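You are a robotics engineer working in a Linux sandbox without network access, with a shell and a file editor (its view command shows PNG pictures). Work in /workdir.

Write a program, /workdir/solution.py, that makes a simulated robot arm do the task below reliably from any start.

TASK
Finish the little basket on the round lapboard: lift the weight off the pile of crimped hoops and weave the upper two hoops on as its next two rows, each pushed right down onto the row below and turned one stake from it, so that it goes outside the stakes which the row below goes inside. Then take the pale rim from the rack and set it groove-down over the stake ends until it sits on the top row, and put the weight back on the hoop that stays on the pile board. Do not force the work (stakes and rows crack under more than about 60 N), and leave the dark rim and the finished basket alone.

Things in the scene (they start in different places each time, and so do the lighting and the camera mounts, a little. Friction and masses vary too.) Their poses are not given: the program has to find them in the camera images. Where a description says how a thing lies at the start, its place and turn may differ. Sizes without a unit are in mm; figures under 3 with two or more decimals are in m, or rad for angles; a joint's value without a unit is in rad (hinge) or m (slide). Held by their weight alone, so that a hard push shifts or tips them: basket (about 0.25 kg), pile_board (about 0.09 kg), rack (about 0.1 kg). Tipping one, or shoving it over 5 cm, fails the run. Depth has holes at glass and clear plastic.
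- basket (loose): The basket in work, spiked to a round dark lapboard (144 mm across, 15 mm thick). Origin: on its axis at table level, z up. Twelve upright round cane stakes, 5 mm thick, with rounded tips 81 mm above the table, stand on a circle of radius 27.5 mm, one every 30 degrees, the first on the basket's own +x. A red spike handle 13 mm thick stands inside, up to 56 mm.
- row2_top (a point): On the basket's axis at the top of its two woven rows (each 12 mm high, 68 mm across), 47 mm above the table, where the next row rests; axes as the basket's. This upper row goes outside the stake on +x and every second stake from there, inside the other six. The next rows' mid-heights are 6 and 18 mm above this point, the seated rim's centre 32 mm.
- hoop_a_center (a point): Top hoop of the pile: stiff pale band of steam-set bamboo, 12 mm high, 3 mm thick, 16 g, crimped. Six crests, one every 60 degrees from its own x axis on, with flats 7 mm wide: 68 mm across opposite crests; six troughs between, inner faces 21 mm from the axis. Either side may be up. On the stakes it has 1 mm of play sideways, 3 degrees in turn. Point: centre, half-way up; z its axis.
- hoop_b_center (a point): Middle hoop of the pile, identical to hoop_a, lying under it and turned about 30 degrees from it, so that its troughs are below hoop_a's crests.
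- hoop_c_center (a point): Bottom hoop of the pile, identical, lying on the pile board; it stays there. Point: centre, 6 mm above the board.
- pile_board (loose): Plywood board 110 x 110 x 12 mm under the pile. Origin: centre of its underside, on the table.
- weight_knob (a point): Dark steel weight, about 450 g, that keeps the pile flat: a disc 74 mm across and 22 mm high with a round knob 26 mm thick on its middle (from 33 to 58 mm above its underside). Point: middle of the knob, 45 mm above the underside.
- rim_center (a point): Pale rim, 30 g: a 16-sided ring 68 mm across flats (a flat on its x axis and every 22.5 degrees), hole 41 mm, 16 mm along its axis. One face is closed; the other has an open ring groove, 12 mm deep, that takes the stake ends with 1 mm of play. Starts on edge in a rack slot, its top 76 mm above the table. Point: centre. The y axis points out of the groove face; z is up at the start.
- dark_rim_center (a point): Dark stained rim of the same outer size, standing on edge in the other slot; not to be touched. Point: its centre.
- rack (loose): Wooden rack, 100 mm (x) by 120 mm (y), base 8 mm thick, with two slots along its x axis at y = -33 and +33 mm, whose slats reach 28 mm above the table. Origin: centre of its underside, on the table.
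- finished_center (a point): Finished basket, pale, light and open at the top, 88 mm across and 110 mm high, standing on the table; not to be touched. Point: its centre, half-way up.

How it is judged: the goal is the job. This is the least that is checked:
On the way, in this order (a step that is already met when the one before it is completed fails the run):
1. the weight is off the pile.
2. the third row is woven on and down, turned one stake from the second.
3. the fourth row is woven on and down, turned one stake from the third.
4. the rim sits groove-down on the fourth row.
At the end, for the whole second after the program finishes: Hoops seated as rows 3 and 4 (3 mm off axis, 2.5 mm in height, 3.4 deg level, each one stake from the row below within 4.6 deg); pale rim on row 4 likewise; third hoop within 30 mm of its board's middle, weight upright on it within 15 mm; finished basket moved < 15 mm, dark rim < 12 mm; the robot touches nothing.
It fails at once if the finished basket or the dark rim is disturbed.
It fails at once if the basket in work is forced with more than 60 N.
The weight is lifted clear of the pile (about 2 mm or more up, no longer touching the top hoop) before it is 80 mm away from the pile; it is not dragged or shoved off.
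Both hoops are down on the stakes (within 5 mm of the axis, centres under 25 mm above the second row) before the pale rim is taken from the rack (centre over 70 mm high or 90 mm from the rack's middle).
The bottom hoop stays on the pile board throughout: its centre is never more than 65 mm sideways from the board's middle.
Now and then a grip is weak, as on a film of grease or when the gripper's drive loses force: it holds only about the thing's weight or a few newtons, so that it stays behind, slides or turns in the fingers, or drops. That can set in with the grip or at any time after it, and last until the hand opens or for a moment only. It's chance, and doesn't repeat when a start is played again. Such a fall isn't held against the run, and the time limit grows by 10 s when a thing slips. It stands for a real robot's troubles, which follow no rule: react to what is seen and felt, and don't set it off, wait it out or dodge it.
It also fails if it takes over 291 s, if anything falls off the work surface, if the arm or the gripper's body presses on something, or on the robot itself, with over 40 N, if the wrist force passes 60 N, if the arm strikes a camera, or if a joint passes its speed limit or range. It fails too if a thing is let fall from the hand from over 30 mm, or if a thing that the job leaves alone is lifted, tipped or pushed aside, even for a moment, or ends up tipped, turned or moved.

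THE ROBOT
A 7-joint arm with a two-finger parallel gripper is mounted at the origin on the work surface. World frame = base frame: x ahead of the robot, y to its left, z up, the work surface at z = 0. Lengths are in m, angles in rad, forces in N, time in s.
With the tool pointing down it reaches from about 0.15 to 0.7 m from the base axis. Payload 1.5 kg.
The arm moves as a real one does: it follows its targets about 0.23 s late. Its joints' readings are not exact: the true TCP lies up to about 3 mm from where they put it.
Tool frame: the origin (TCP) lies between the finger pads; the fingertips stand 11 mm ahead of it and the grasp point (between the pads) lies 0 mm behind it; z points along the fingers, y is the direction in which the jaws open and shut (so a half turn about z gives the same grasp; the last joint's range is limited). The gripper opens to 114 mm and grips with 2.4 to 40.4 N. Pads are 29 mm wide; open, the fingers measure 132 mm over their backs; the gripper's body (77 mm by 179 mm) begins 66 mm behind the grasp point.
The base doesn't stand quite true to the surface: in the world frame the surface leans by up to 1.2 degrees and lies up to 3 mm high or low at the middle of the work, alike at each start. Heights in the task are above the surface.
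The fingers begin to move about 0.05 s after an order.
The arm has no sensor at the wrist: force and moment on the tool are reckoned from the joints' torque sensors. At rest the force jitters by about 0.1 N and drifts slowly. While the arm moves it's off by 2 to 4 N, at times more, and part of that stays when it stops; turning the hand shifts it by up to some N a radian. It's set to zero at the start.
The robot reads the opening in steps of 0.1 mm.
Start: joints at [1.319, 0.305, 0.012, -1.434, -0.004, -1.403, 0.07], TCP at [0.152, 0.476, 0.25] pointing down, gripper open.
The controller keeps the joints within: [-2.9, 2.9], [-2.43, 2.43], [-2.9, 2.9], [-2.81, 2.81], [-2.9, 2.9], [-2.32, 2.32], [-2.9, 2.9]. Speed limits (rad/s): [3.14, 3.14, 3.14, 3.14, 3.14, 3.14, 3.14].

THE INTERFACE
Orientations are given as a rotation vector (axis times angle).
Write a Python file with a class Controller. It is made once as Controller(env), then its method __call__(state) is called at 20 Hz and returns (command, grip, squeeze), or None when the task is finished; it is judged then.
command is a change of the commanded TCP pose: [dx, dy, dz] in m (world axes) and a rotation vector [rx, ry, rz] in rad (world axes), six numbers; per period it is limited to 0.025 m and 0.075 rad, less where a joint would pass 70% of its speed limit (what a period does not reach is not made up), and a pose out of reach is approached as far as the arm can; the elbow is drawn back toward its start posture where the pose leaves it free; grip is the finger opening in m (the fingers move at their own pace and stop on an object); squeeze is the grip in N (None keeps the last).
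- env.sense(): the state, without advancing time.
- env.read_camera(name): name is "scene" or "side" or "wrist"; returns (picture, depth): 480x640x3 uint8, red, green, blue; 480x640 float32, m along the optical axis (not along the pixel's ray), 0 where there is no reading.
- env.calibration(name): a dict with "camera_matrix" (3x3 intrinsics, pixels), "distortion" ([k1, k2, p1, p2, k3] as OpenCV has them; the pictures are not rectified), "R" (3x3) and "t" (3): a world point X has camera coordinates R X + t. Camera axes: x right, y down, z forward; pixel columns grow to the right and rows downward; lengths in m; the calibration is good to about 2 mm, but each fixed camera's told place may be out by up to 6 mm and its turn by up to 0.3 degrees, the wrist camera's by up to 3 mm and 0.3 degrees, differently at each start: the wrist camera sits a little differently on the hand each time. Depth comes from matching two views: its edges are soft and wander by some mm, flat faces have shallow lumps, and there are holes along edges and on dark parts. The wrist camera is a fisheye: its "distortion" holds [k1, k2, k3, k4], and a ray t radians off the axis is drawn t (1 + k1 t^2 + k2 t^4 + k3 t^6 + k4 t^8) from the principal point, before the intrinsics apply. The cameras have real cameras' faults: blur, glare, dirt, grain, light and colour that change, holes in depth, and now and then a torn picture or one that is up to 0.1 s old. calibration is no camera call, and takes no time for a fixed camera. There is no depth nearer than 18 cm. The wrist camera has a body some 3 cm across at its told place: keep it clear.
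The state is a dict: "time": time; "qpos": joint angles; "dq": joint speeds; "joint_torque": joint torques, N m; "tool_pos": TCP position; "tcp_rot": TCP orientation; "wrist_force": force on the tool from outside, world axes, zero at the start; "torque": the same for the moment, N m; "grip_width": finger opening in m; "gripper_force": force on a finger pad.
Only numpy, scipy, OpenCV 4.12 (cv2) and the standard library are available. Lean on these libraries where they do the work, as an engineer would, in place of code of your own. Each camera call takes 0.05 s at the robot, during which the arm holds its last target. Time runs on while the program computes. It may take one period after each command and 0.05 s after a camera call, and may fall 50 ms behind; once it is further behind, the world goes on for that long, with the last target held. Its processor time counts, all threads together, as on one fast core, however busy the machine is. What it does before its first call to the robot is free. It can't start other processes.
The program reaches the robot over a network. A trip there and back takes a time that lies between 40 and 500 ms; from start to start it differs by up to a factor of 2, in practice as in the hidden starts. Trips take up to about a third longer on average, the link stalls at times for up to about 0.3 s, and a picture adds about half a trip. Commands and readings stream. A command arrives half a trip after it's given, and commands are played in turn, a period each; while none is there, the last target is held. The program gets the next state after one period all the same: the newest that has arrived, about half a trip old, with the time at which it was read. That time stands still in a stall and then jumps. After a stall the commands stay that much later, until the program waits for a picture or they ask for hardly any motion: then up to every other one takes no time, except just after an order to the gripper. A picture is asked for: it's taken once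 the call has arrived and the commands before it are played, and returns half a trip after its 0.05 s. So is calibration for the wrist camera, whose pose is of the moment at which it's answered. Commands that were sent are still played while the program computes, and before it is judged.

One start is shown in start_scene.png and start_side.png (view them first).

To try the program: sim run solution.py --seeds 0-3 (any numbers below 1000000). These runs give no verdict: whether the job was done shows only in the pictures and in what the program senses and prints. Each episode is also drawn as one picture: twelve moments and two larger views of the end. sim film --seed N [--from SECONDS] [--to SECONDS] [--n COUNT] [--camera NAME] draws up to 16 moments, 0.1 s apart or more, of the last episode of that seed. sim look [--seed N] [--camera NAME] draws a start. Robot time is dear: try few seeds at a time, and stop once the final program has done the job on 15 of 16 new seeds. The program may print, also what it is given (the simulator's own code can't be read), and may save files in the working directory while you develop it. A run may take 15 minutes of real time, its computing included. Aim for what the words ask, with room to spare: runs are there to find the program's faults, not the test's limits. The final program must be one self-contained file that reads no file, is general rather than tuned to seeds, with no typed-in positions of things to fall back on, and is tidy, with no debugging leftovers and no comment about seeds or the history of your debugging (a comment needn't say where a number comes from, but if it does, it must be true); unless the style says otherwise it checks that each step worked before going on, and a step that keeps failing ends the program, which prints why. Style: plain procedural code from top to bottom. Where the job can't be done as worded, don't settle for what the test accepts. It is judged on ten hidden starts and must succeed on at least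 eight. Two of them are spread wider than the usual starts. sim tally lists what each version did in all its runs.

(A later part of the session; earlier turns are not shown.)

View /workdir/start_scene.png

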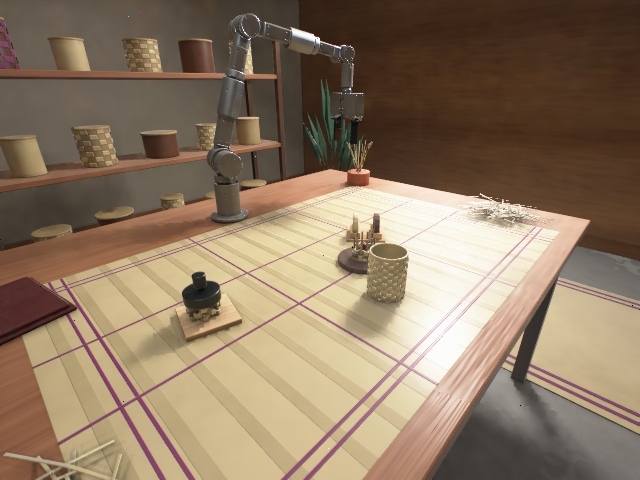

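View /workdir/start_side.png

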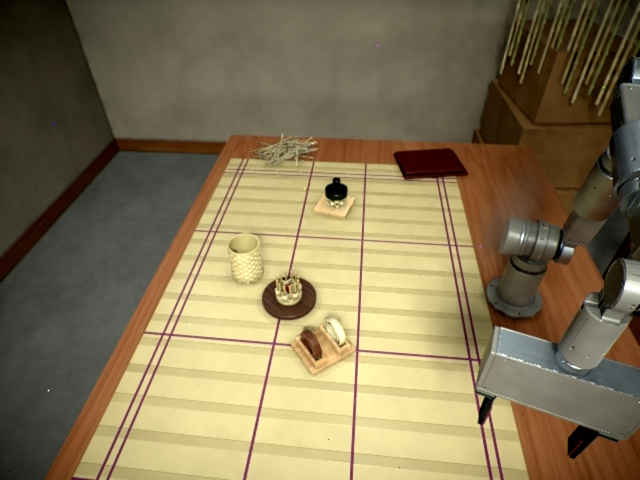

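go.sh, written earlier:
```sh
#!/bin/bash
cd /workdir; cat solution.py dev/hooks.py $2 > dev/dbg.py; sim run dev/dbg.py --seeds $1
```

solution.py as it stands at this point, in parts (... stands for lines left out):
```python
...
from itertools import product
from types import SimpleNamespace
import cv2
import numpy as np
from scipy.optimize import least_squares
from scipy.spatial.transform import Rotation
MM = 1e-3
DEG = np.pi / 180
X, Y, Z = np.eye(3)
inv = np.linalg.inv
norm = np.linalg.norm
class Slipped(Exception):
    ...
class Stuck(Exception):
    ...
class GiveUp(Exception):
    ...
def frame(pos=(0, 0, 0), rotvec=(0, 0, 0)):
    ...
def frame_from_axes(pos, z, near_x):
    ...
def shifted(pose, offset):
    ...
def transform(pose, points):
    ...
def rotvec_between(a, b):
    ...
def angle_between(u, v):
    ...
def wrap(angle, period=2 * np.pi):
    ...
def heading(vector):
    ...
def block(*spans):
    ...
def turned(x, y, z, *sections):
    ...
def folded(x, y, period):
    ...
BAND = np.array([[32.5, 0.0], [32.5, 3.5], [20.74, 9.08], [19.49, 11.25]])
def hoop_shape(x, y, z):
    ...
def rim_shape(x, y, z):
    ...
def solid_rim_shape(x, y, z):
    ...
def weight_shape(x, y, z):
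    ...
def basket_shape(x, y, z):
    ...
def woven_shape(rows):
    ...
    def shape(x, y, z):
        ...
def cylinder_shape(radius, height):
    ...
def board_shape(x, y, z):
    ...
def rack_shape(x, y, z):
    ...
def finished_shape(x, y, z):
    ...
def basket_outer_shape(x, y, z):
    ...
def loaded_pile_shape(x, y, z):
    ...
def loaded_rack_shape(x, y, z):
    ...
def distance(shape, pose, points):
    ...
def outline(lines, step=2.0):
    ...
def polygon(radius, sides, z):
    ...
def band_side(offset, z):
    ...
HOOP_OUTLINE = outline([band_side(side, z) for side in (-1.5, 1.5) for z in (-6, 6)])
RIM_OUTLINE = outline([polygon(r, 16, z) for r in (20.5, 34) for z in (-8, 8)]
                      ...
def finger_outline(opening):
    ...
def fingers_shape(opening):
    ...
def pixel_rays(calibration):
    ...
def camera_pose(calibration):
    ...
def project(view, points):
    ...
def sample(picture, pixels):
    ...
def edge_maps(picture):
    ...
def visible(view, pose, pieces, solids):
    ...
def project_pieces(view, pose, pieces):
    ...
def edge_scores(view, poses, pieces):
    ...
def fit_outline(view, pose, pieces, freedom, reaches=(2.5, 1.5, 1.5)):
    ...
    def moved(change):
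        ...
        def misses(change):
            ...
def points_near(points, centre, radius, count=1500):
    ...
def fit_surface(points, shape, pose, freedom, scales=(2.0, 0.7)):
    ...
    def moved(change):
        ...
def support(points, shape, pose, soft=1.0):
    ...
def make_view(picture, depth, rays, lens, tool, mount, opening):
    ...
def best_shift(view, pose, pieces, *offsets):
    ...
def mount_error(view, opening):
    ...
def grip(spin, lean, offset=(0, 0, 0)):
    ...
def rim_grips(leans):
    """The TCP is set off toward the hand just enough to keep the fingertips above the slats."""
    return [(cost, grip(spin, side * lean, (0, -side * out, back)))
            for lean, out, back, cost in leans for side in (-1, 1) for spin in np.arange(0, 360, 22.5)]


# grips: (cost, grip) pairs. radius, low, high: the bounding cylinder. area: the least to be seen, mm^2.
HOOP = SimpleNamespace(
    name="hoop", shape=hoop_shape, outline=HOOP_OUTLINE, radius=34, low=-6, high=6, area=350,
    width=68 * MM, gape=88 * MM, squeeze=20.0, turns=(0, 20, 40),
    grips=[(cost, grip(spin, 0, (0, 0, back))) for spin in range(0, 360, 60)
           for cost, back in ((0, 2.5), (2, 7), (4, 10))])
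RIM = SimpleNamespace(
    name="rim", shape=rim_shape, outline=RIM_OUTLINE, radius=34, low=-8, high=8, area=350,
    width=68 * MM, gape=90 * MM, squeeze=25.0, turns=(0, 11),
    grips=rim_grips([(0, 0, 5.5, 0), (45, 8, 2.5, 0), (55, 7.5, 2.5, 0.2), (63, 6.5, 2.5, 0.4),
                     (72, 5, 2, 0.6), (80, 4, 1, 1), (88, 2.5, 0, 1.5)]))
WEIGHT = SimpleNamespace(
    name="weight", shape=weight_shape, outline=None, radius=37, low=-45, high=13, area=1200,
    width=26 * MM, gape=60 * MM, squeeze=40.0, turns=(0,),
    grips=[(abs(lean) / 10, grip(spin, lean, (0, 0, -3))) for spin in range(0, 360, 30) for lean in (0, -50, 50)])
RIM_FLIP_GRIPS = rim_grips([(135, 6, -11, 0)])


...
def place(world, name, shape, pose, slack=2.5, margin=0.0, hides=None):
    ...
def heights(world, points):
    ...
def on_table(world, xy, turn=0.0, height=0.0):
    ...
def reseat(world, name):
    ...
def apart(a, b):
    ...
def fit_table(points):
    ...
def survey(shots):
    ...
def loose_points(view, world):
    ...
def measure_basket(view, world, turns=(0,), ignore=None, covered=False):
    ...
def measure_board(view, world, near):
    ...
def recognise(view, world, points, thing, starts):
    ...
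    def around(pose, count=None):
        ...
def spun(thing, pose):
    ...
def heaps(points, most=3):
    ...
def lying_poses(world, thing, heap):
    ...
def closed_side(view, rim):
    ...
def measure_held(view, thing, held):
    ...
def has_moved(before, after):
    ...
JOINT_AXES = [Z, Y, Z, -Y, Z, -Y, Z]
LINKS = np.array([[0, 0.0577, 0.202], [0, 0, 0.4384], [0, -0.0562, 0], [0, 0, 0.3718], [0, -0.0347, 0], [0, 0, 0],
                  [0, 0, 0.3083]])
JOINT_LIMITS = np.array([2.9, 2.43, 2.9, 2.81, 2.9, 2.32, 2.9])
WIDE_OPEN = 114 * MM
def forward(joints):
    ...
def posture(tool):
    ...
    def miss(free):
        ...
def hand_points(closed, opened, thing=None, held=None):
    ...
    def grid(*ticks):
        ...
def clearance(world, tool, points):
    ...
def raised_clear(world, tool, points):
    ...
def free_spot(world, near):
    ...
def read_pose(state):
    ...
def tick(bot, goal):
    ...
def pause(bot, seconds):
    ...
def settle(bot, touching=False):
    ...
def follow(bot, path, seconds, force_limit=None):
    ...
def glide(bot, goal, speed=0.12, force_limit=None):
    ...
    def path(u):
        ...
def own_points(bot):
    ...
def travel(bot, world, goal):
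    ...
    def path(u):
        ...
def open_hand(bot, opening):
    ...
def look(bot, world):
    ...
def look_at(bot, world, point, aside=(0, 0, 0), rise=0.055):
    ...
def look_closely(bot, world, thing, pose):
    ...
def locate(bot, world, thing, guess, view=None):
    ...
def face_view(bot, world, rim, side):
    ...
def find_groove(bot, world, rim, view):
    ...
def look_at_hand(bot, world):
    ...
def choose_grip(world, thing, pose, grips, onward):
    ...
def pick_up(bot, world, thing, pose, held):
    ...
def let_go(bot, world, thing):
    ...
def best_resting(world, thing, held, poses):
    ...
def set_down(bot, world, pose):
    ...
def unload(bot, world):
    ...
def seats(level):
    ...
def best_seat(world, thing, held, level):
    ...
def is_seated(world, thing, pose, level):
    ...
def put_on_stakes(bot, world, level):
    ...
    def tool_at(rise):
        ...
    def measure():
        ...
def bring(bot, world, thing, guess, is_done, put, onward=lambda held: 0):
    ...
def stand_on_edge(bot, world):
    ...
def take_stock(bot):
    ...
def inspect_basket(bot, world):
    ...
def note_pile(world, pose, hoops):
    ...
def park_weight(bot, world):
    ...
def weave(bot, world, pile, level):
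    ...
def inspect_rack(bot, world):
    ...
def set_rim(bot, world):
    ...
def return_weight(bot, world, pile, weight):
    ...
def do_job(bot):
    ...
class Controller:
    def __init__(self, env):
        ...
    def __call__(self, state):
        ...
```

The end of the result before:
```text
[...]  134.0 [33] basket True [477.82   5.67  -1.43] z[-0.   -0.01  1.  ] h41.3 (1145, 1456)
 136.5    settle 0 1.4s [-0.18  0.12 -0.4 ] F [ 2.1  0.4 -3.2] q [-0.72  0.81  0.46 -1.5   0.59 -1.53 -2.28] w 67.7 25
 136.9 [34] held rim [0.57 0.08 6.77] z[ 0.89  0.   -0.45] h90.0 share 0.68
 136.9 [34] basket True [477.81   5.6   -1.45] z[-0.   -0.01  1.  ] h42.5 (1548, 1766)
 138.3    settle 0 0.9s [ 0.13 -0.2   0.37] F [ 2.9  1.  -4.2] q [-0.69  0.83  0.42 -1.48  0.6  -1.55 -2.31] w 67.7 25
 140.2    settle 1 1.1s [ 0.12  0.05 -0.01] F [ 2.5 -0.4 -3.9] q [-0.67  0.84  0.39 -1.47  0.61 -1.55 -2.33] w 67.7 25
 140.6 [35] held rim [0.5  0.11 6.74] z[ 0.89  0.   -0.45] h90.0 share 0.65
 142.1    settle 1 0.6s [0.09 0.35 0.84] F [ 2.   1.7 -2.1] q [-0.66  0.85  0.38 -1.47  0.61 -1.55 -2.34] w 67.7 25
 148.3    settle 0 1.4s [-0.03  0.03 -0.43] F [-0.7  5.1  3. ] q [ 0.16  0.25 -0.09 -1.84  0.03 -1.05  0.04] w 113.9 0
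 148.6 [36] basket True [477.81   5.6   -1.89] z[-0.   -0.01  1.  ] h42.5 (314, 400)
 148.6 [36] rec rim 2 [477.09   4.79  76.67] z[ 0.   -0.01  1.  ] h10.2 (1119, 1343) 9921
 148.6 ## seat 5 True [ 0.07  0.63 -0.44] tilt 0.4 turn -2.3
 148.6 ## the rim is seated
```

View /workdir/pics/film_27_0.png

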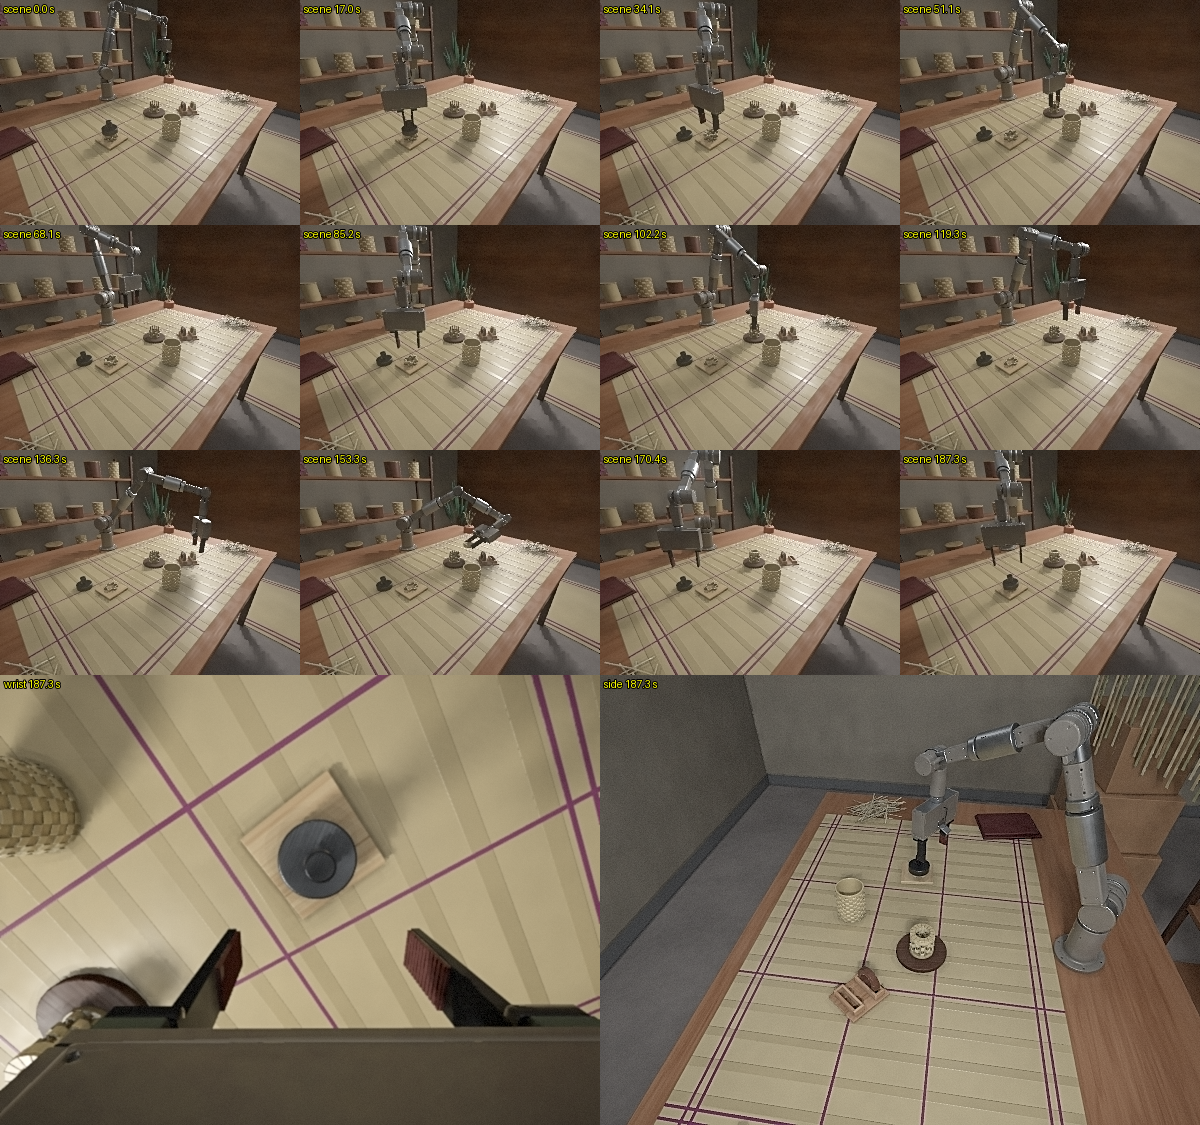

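```bash
cd /workdir; sed -i 's/low=-6, high=6, area=350/low=-6, high=6, area=130/; s/low=-8, high=8, area=350/low=-8, high=8, area=200/; s/high=13, area=1200/high=13, area=600/' solution.py
cat > dev/inject.py <<'E'

import random as _rd
_R=_rd.Random(_tm.time_ns()); _PLAN={}; _ARM=[None]
def _mkplan():
    return dict(PLANCODE)
_pu=pick_up
def pick_up(bot,world,thing,pose,held):
    r=yield from _pu(bot,world,thing,pose,held)
    if r and _PLAN.get(thing.name):
        d=_PLAN[thing.name].pop(0)
        if d is not None: _ARM[0]=[int(d*20),thing]
    return r
_C2=Controller
class Controller(_C2):
    def __init__(s,env): _C2.__init__(s,env); _PLAN.update(_mkplan())
    def __call__(s,state):
        r=_C2.__call__(s,state)
        a=_ARM[0]
        if r is not None and a:
            a[0]-=1
            if a[0]==0: print('INJECT',a[1].name,state['tool_pos'])
            if a[0]<=-6 or s.bot.thing is None: _ARM[0]=None
            elif a[0]<=0: r=(r[0],a[1].width+.004,r[2])
        return r
E
sed 's/PLANCODE/weight=[_R.uniform(.4,1.6)],hoop=[_R.uniform(.6,5.5)],rim=[_R.uniform(1,6)]/' dev/inject.py > dev/inj1.py; time dev/go.sh 9-12 dev/inj1.py
```

```text
seed 9: ran (156.06 s, 6.69 s of it while the program computed)
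  peaks (forces smoothed over 0.04 s; joint_speed as a share of its limit): {'wrist_N': 37.38, 'joint_speed': 0.37}
  printed:
    21 INJECT weight [0.43 0.24 0.1 ]
    26 the weight is off the pile
    42 INJECT hoop [ 0.58 -0.07  0.1 ]
    42 the hoop slipped out of the hand
    49 seat 3 True [-0.06  0.46 -0.24] tilt 0.4 turn 0.3
    49 row 3 is seated
    75 seat 4 True [ 0.39 -0.33 -0.47] tilt 0.3 turn -0.1
    75 row 4 is seated
    81 closed 0.72
    98 INJECT rim [ 0.61 -0.19  0.1 ]
    99 the rim slipped out of the hand
    110 closed 1.21
    133 seat 5 True [ 0.59  0.34 -0.69] tilt 0.3 turn -0.5
    133 the rim is seated
    155 the weight is back: done
    /workdir/data/r_2069736 trip 0.20
seed 10: ran (151.85 s, 6.33 s of it while the program computed)
  peaks (forces smoothed over 0.04 s; joint_speed as a share of its limit): {'wrist_N': 6.14, 'joint_speed': 0.42}
  printed:
    19 INJECT weight [ 0.43 -0.33  0.1 ]
    20 the weight slipped out of the hand
    41 the weight is off the pile
    56 INJECT hoop [ 0.49 -0.12  0.11]
    57 the hoop slipped out of the hand
    84 seat 3 True [-0.06  0.34 -0.25] tilt 0.2 turn -0.0
    84 row 3 is seated
    115 seat 4 True [ 0.2   0.08 -0.45] tilt 0.2 turn 0.3
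    115 row 4 is seated
    121 closed 0.65
    140 INJECT rim [0.52 0.15 0.14]
    141 the rim slipped out of the hand
    150 closed 0.85
    150 giving up: there is no way to grip the rim as it lies
    /workdir/data/r_2068132 trip 0.20
seed 11: ran (74.57 s, 1.89 s of it while the program computed)
  peaks (forces smoothed over 0.04 s; joint_speed as a share of its limit): {'wrist_N': 43.88, 'joint_speed': 0.28}
  printed:
    21 INJECT weight [0.35 0.24 0.11]
    22 the weight slipped out of the hand
    31 the grip on the weight is poor
    39 the grip on the weight is poor
    47 the grip on the weight is poor
    56 the grip on the weight is poor
    64 the grip on the weight is poor
    72 the grip on the weight is poor
    73 giving up: the weight is still not in place after several tries
    /workdir/data/r_2058344 trip 0.23
seed 12: ran (177.3 s, 7.78 s of it while the program computed)
  peaks (forces smoothed over 0.04 s; joint_speed as a share of its limit): {'wrist_N': 38.42, 'joint_speed': 0.4}
  printed:
    18 INJECT weight [ 0.41 -0.21  0.1 ]
    19 the weight slipped out of the hand
    39 the weight is off the pile
    51 INJECT hoop [0.42 0.06 0.11]
    52 the hoop slipped out of the hand
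    78 seat 3 True [ 0.4   0.41 -0.22] tilt 0.5 turn 0.3
    78 row 3 is seated
    103 seat 4 True [-0.26  0.63 -0.4 ] tilt 0.6 turn 0.4
    103 row 4 is seated
    107 closed -0.63
    124 INJECT rim [0.52 0.26 0.16]
    124 the rim slipped out of the hand
    132 closed 1.23
    156 seat 5 True [ 0.4  -0.41 -0.46] tilt 0.4 turn 2.0
    156 the rim is seated
    176 the weight is back: done
    /workdir/data/r_2072356 trip 0.16
seed 9 drawn, picture: /workdir/pics/film_31_9.png
seed 10 drawn, picture: /workdir/pics/film_31_10.png
seed 11 drawn, picture: /workdir/pics/film_31_11.png
seed 12 drawn, picture: /workdir/pics/film_31_12.png
4 run

real	3m59.261s
user	0m0.028s
sys	0m0.010s
```

```bash
cd /workdir; sed -n '/INJECT/,+24p' data/r_2058344.txt | cut -c1-150; echo;  sed -n '/INJECT w/,+8p' data/r_2069736.txt | cut -c1-150; echo; sed -n '/INJECT w/,+12p' data/r_2072356.txt | cut -c1-150; echo; sed -n '/INJECT rim/,$p' data/r_2068132.txt | cut -c1-150; python3 dev/sv.py 2058344 6 7 8; cp m.png m2.png; n=$(ls data/r_2068132/*.pkl | wc -l); python3 dev/sv.py 2068132 $((n-2)) $((n-1)) $((n-1))d; python3 -c "
import cv2,numpy as np; cv2.imwrite('m.png',np.vstack([cv2.imread('m2.png'),cv2.imread('m.png')]))"
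python3 - <<'E'
import pickle,numpy as np
np.set_printoptions(precision=1,suppress=True)
for r in ('2069736','2072356','2058344'):
    L=pickle.load(open(f'/workdir/data/r_{r}/log.pk','rb')); F=np.array([np.linalg.norm(l[0]['wrist_force']) for l in L]); i=F.argmax(); print(r)
    for l in L[i-6:i+7:1]: print(round(l[0]['time'],2),l[0]['wrist_force'],round(l[0]['grip_width']*1e3,1),round(l[0]['gripper_force']),l[0]['tool_pos']*1e3)
E
```

View /workdir/m.png

```text
  20.8 ## INJECT weight [0.35 0.24 0.11]
  21.6 ## the weight slipped out of the hand
  22.2    settle 1 0.7s [ 5.27 -0.89 12.93] F [-12.2  -2.1  42.8] q [ 0.76  0.21 -0.09 -2.12  0.03 -0.8   0.14] w 19.9 21
  25.1    settle 0 1.0s [ 0.23 -0.32 -0.04] F [-1.1 -1.4 -0.9] q [ 0.81 -0.01 -0.11 -2.14  0.01 -1.    0.1 ] w 113.9 0
  25.5 [6] rec weight 1 [314.21 179.98  65.49] z[ 0. -0.  1.] h-0.1 (1002, 1498) 9090
  27.9    settle 0 1.8s [0.44 0.28 0.  ] F [-0.2 -1.8 -0. ] q [ 0.72  0.16 -0.12 -2.04  0.03 -0.94  0.06] w 60.0 0
  28.3 [7] rec weight 1 [315.53 180.97  65.72] z[ 0. -0.  1.] h-0.1 (952, 1442) 10247
  30.3    settle 1 0.9s [-0.43 -0.22  0.12] F [-1.9  0.1  1.6] q [ 0.7   0.24 -0.11 -2.1   0.04 -0.8   0.04] w 60.0 0
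  31.1 ## the grip on the weight is poor
  33.9    settle 0 1.0s [-0.48 -0.3   0.01] F [ 0.8 -0.6  0.2] q [ 0.74  0.01 -0.12 -2.14  0.01 -0.99  0.09] w 113.9 0
  34.3 [8] rec weight 1 [315.38 179.57  65.49] z[ 0.   -0.01  1.  ] h-0.1 (909, 1356) 9648
  36.0    settle 0 1.0s [0.07 0.11 0.07] F [-1.4  0.7  0.4] q [ 0.7   0.16 -0.11 -2.05  0.03 -0.94  0.06] w 60.0 0
  36.4 [9] rec weight 1 [314.79 182.92  65.73] z[ 0. -0.  1.] h-0.1 (948, 1436) 10201
  38.4    settle 1 0.9s [-0.07  0.09  0.03] F [-2.   0.4  1.5] q [ 0.7   0.24 -0.1  -2.1   0.04 -0.8   0.05] w 60.0 0
  39.2 ## the grip on the weight is poor
  42.0    settle 0 1.0s [-0.07 -0.09 -0.07] F [-0.6  0.6  1.2] q [ 0.73  0.01 -0.12 -2.14  0.01 -0.99  0.09] w 113.9 0
  42.4 [10] rec weight 1 [314.66 180.23  65.46] z[ 0.   -0.01  1.  ] h-0.1 (939, 1359) 9682
  44.2    settle 0 1.1s [0.08 0.08 0.08] F [-1.2 -0.3  0.9] q [ 0.7   0.16 -0.11 -2.05  0.03 -0.94  0.06] w 60.0 0
  44.6 [11] rec weight 1 [315.61 181.55  65.74] z[ 0. -0.  1.] h-0.1 (954, 1446) 10284
  46.6    settle 1 0.9s [-0.04  0.04  0.02] F [ 0.4 -1.2  0.6] q [ 0.7   0.24 -0.1  -2.1   0.04 -0.81  0.05] w 60.0 0
  47.4 ## the grip on the weight is poor
  50.2    settle 0 1.0s [-0.08 -0.09 -0.08] F [-2.2  0.3  1. ] q [ 0.74  0.01 -0.12 -2.14  0.01 -0.99  0.09] w 113.9 0
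  50.6 [12] rec weight 1 [313.15 181.19  65.46] z[ 0.   -0.01  1.  ] h-0.1 (935, 1372) 9760
  52.3    settle 0 1.0s [0.09 0.07 0.1 ] F [-1.4 -0.2 -0.3] q [ 0.71  0.15 -0.11 -2.05  0.03 -0.93  0.06] w 60.0 0
  52.7 [13] rec weight 1 [315.09 180.95  65.74] z[ 0. -0.  1.] h-0.1 (957, 1432) 10173

  20.8 ## INJECT weight [0.43 0.24 0.1 ]
  21.6    settle 0 0.9s [0.22 1.51 1.18] F [-1.9  0.7  3.6] q [ 0.58  0.45  0.01 -1.79  0.01 -0.89  0.05] w 24.9 40
  22.1 [6] held weight [-2.01 -0.13 -9.63] z[ 0.01 -0.01 -1.  ] h30.0 share 0.99
  23.2    settle 1 0.7s [ 6.    2.3  13.47] F [-11.5  -4.2  34.6] q [ 0.58  0.46 -0.   -1.78  0.02 -0.87  0.04] w 24.9 40
  25.9    settle 0 1.0s [-0.26 -1.34 -1.27] F [-1.  -2.5 -2.1] q [ 0.62  0.3  -0.04 -1.86  0.02 -0.98  0.05] w 113.9 0
  26.3 [7] rec weight 1 [440.94 250.92  45.82] z[-0.   -0.01  1.  ] h0.2 (1166, 1436) 11560
  26.3 ## the weight is off the pile
  29.6    settle 0 2.6s [-0.12  0.16  0.07] F [-1.6 -1.8 -2. ] q [ 0.42  0.5  -0.02 -1.57  0.02 -1.06  0.04] w 113.9 0
  30.0 [8] rec hoop 3 [554.38 202.36  41.71] z[-0.   -0.01  1.  ] h1.0 (1248, 1416) 2900

  18.4 ## INJECT weight [ 0.41 -0.21  0.1 ]
  19.0 ## the weight slipped out of the hand
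  19.7    settle 1 0.6s [ 2.04 -0.43 12.3 ] F [-8.1 11.1 37.9] q [-0.58  0.39 -0.09 -1.87  0.06 -0.86 -0.19] w 20.0 19
  22.4    settle 0 0.9s [-0.22  0.01 -0.06] F [-0.6  3.  -0.2] q [-0.55  0.19 -0.11 -1.86  0.03 -1.09  0.05] w 113.9 0
  22.7 [6] rec weight 1 None (1022, 1324) 9080
  24.2    settle 0 0.9s [ 0.07 -0.02  0.1 ] F [ 0.9  3.1 -1.9] q [-0.52  0.26 -0.07 -1.92  0.03 -0.96  0.05] w 113.9 0
  24.5 [7] rec weight 12 [ 365.36 -279.87   40.47] z[-0.   -0.01  1.  ] h-157.5 (1134, 1386) 11089
  26.2    settle 0 0.8s [0.08 0.14 0.04] F [-1.6  3.1  1.1] q [-0.56  0.38 -0.04 -1.81  0.04 -0.95  0.04] w 60.0 0
  26.5 [8] rec weight 1 [ 365.79 -280.29   40.55] z[-0.   -0.01  1.  ] h-157.5 (1221, 1451) 10161
  28.5    settle 1 0.8s [-0.05 -0.09 -0.03] F [-1.5  1.2  1.4] q [-0.56  0.45 -0.04 -1.86  0.04 -0.84  0.03] w 60.0 0
  30.6    settle 0 1.0s [-0.05  0.03 -0.17] F [-2.5  1.8 -5.6] q [-0.56  0.43 -0.04 -1.85  0.04 -0.87  0.03] w 25.2 40
  30.9 [9] held weight [ 0.46  0.08 -2.97] z[-0. -0. -1.] h120.0 share 0.86
  33.7    settle 0 1.5s [-0.64 -0.38 -0.07] F [-1.4  0.6 -5.1] q [-0.63  0.41 -0.04 -1.88  0.03 -0.85 -0.15] w 25.2 40

 139.9 ## INJECT rim [0.52 0.15 0.14]
 140.5 ## the rim slipped out of the hand
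 142.0    settle 1 1.4s [-0.72 -0.33 -0.58] F [0.4 1.2 3.2] q [-0.62  0.53  0.31 -1.65  0.73 -1.16 -0.63] w 62.0 0
 146.2    settle 0 1.9s [-0.83 -0.32 -0.62] F [ 0.5  0.5 -0.8] q [ 0.08  0.31  0.1  -1.61 -0.02 -1.23  0.09] w 113.9 0
 146.6 [37] rec rim 2 None (0, 0) 2883
 149.5    settle 0 2.3s [0.09 0.02 0.03] F [0.8 0.6 0.6] q [ 0.14  0.54  0.05 -1.61 -0.01 -0.99  0.07] w 113.9 0
 149.9 [38] rec rim 12 [586.52  67.     6.11] z[-0.    0.01 -1.  ] h-32.2 (1144, 1302) 5295
 149.9 ## closed 0.85
 149.9 ## giving up: there is no way to grip the rim as it lies
2069736
23.01 [-11.3  -4.5  34.8] 24.9 40 [432.  246.6  57.5]
23.07 [-11.5  -4.3  34.7] 24.9 40 [432.  246.6  57.5]
23.12 [-11.6  -4.2  34.7] 24.9 40 [432.  246.6  57.5]
23.16 [-11.5  -4.2  34.6] 24.9 40 [432.  246.6  57.5]
23.22 [-11.7  -3.9  34.7] 24.9 40 [432.  246.6  57.5]
23.27 [-11.7  -3.7  34.9] 24.9 40 [432.  246.6  57.5]
23.31 [-11.7  -3.7  35. ] 24.9 40 [432.  246.6  57.5]
23.36 [-11.7  -3.6  34.8] 24.9 40 [432.  246.6  57.5]
23.41 [-6.5 -1.6 13.8] 25.8 3 [432.8 246.9  56.7]
23.46 [ 0.3  1.7 -9.2] 29.5 0 [429.6 245.   46. ]
23.52 [-1.  -3.7 -2.3] 35.3 0 [424.9 239.7  43.4]
23.56 [ 0.8 -1.9 -4.5] 39.9 0 [428.  240.8  42.6]
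23.6 [-0.5 -1.7 -3.1] 44.5 0 [427.4 240.8  42.3]
2072356
19.13 [-1.2  3.7  2.3] 20.2 0 [ 342.3 -298.5   72.6]
19.18 [-0.2  3.   0.2] 20.1 0 [ 341.7 -299.    68. ]
19.23 [-3.5  4.3 14.5] 20.0 7 [ 341.2 -299.3   63.5]
19.28 [-6.2  6.3 28.4] 20.0 14 [ 341.4 -299.4   63.3]
19.33 [-6.4  9.7 34. ] 20.0 16 [ 341.3 -299.4   63.2]
19.38 [-7.6  9.7 38. ] 20.0 18 [ 341.4 -299.4   63.2]
19.43 [-7.8 10.5 38.4] 20.0 18 [ 341.3 -299.4   63.2]
19.48 [-7.9 10.7 38.1] 20.0 19 [ 341.3 -299.4   63.2]
19.53 [-8.4 10.7 38. ] 20.0 18 [ 341.3 -299.4   63.2]
19.58 [-8.6 10.9 37.8] 20.0 19 [ 341.3 -299.4   63.1]
19.62 [-8.6 10.9 38. ] 20.0 19 [ 341.3 -299.4   63.1]
19.68 [-8.1 11.1 37.9] 20.0 19 [ 341.3 -299.4   63.1]
19.73 [-8.1 11.  38. ] 20.0 19 [ 341.3 -299.4   63.1]
2058344
22.16 [-12.4  -2.3  42.6] 19.9 21 [296.7 202.9  67.8]
22.21 [-12.3  -2.1  42.8] 19.9 21 [296.7 202.9  67.8]
22.25 [-12.2  -2.1  42.8] 19.9 21 [296.7 202.9  67.8]
22.31 [-12.3  -2.   43. ] 19.9 21 [296.7 202.9  67.8]
22.36 [-12.2  -2.1  43.2] 19.9 21 [296.7 202.9  67.8]
22.39 [-12.3  -2.1  43.2] 19.9 21 [296.7 202.9  67.8]
22.46 [-12.   -2.   43.4] 19.9 21 [296.7 202.9  67.8]
22.49 [-12.   -1.9  43.4] 19.9 21 [296.7 202.9  67.8]
22.55 [-11.6  -2.3  39.9] 22.5 20 [297.  204.1  67.8]
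22.61 [-9.3 -1.8 38.3] 27.8 19 [297.2 206.6  67.9]
22.66 [-8.9 -0.2 36.7] 33.1 18 [297.3 208.8  68.1]
22.7 [-7.1  1.9 33.5] 37.7 16 [298.4 210.3  68.2]
22.75 [-5.9  2.9 36.6] 43.2 17 [299.9 211.5  68.2]
```

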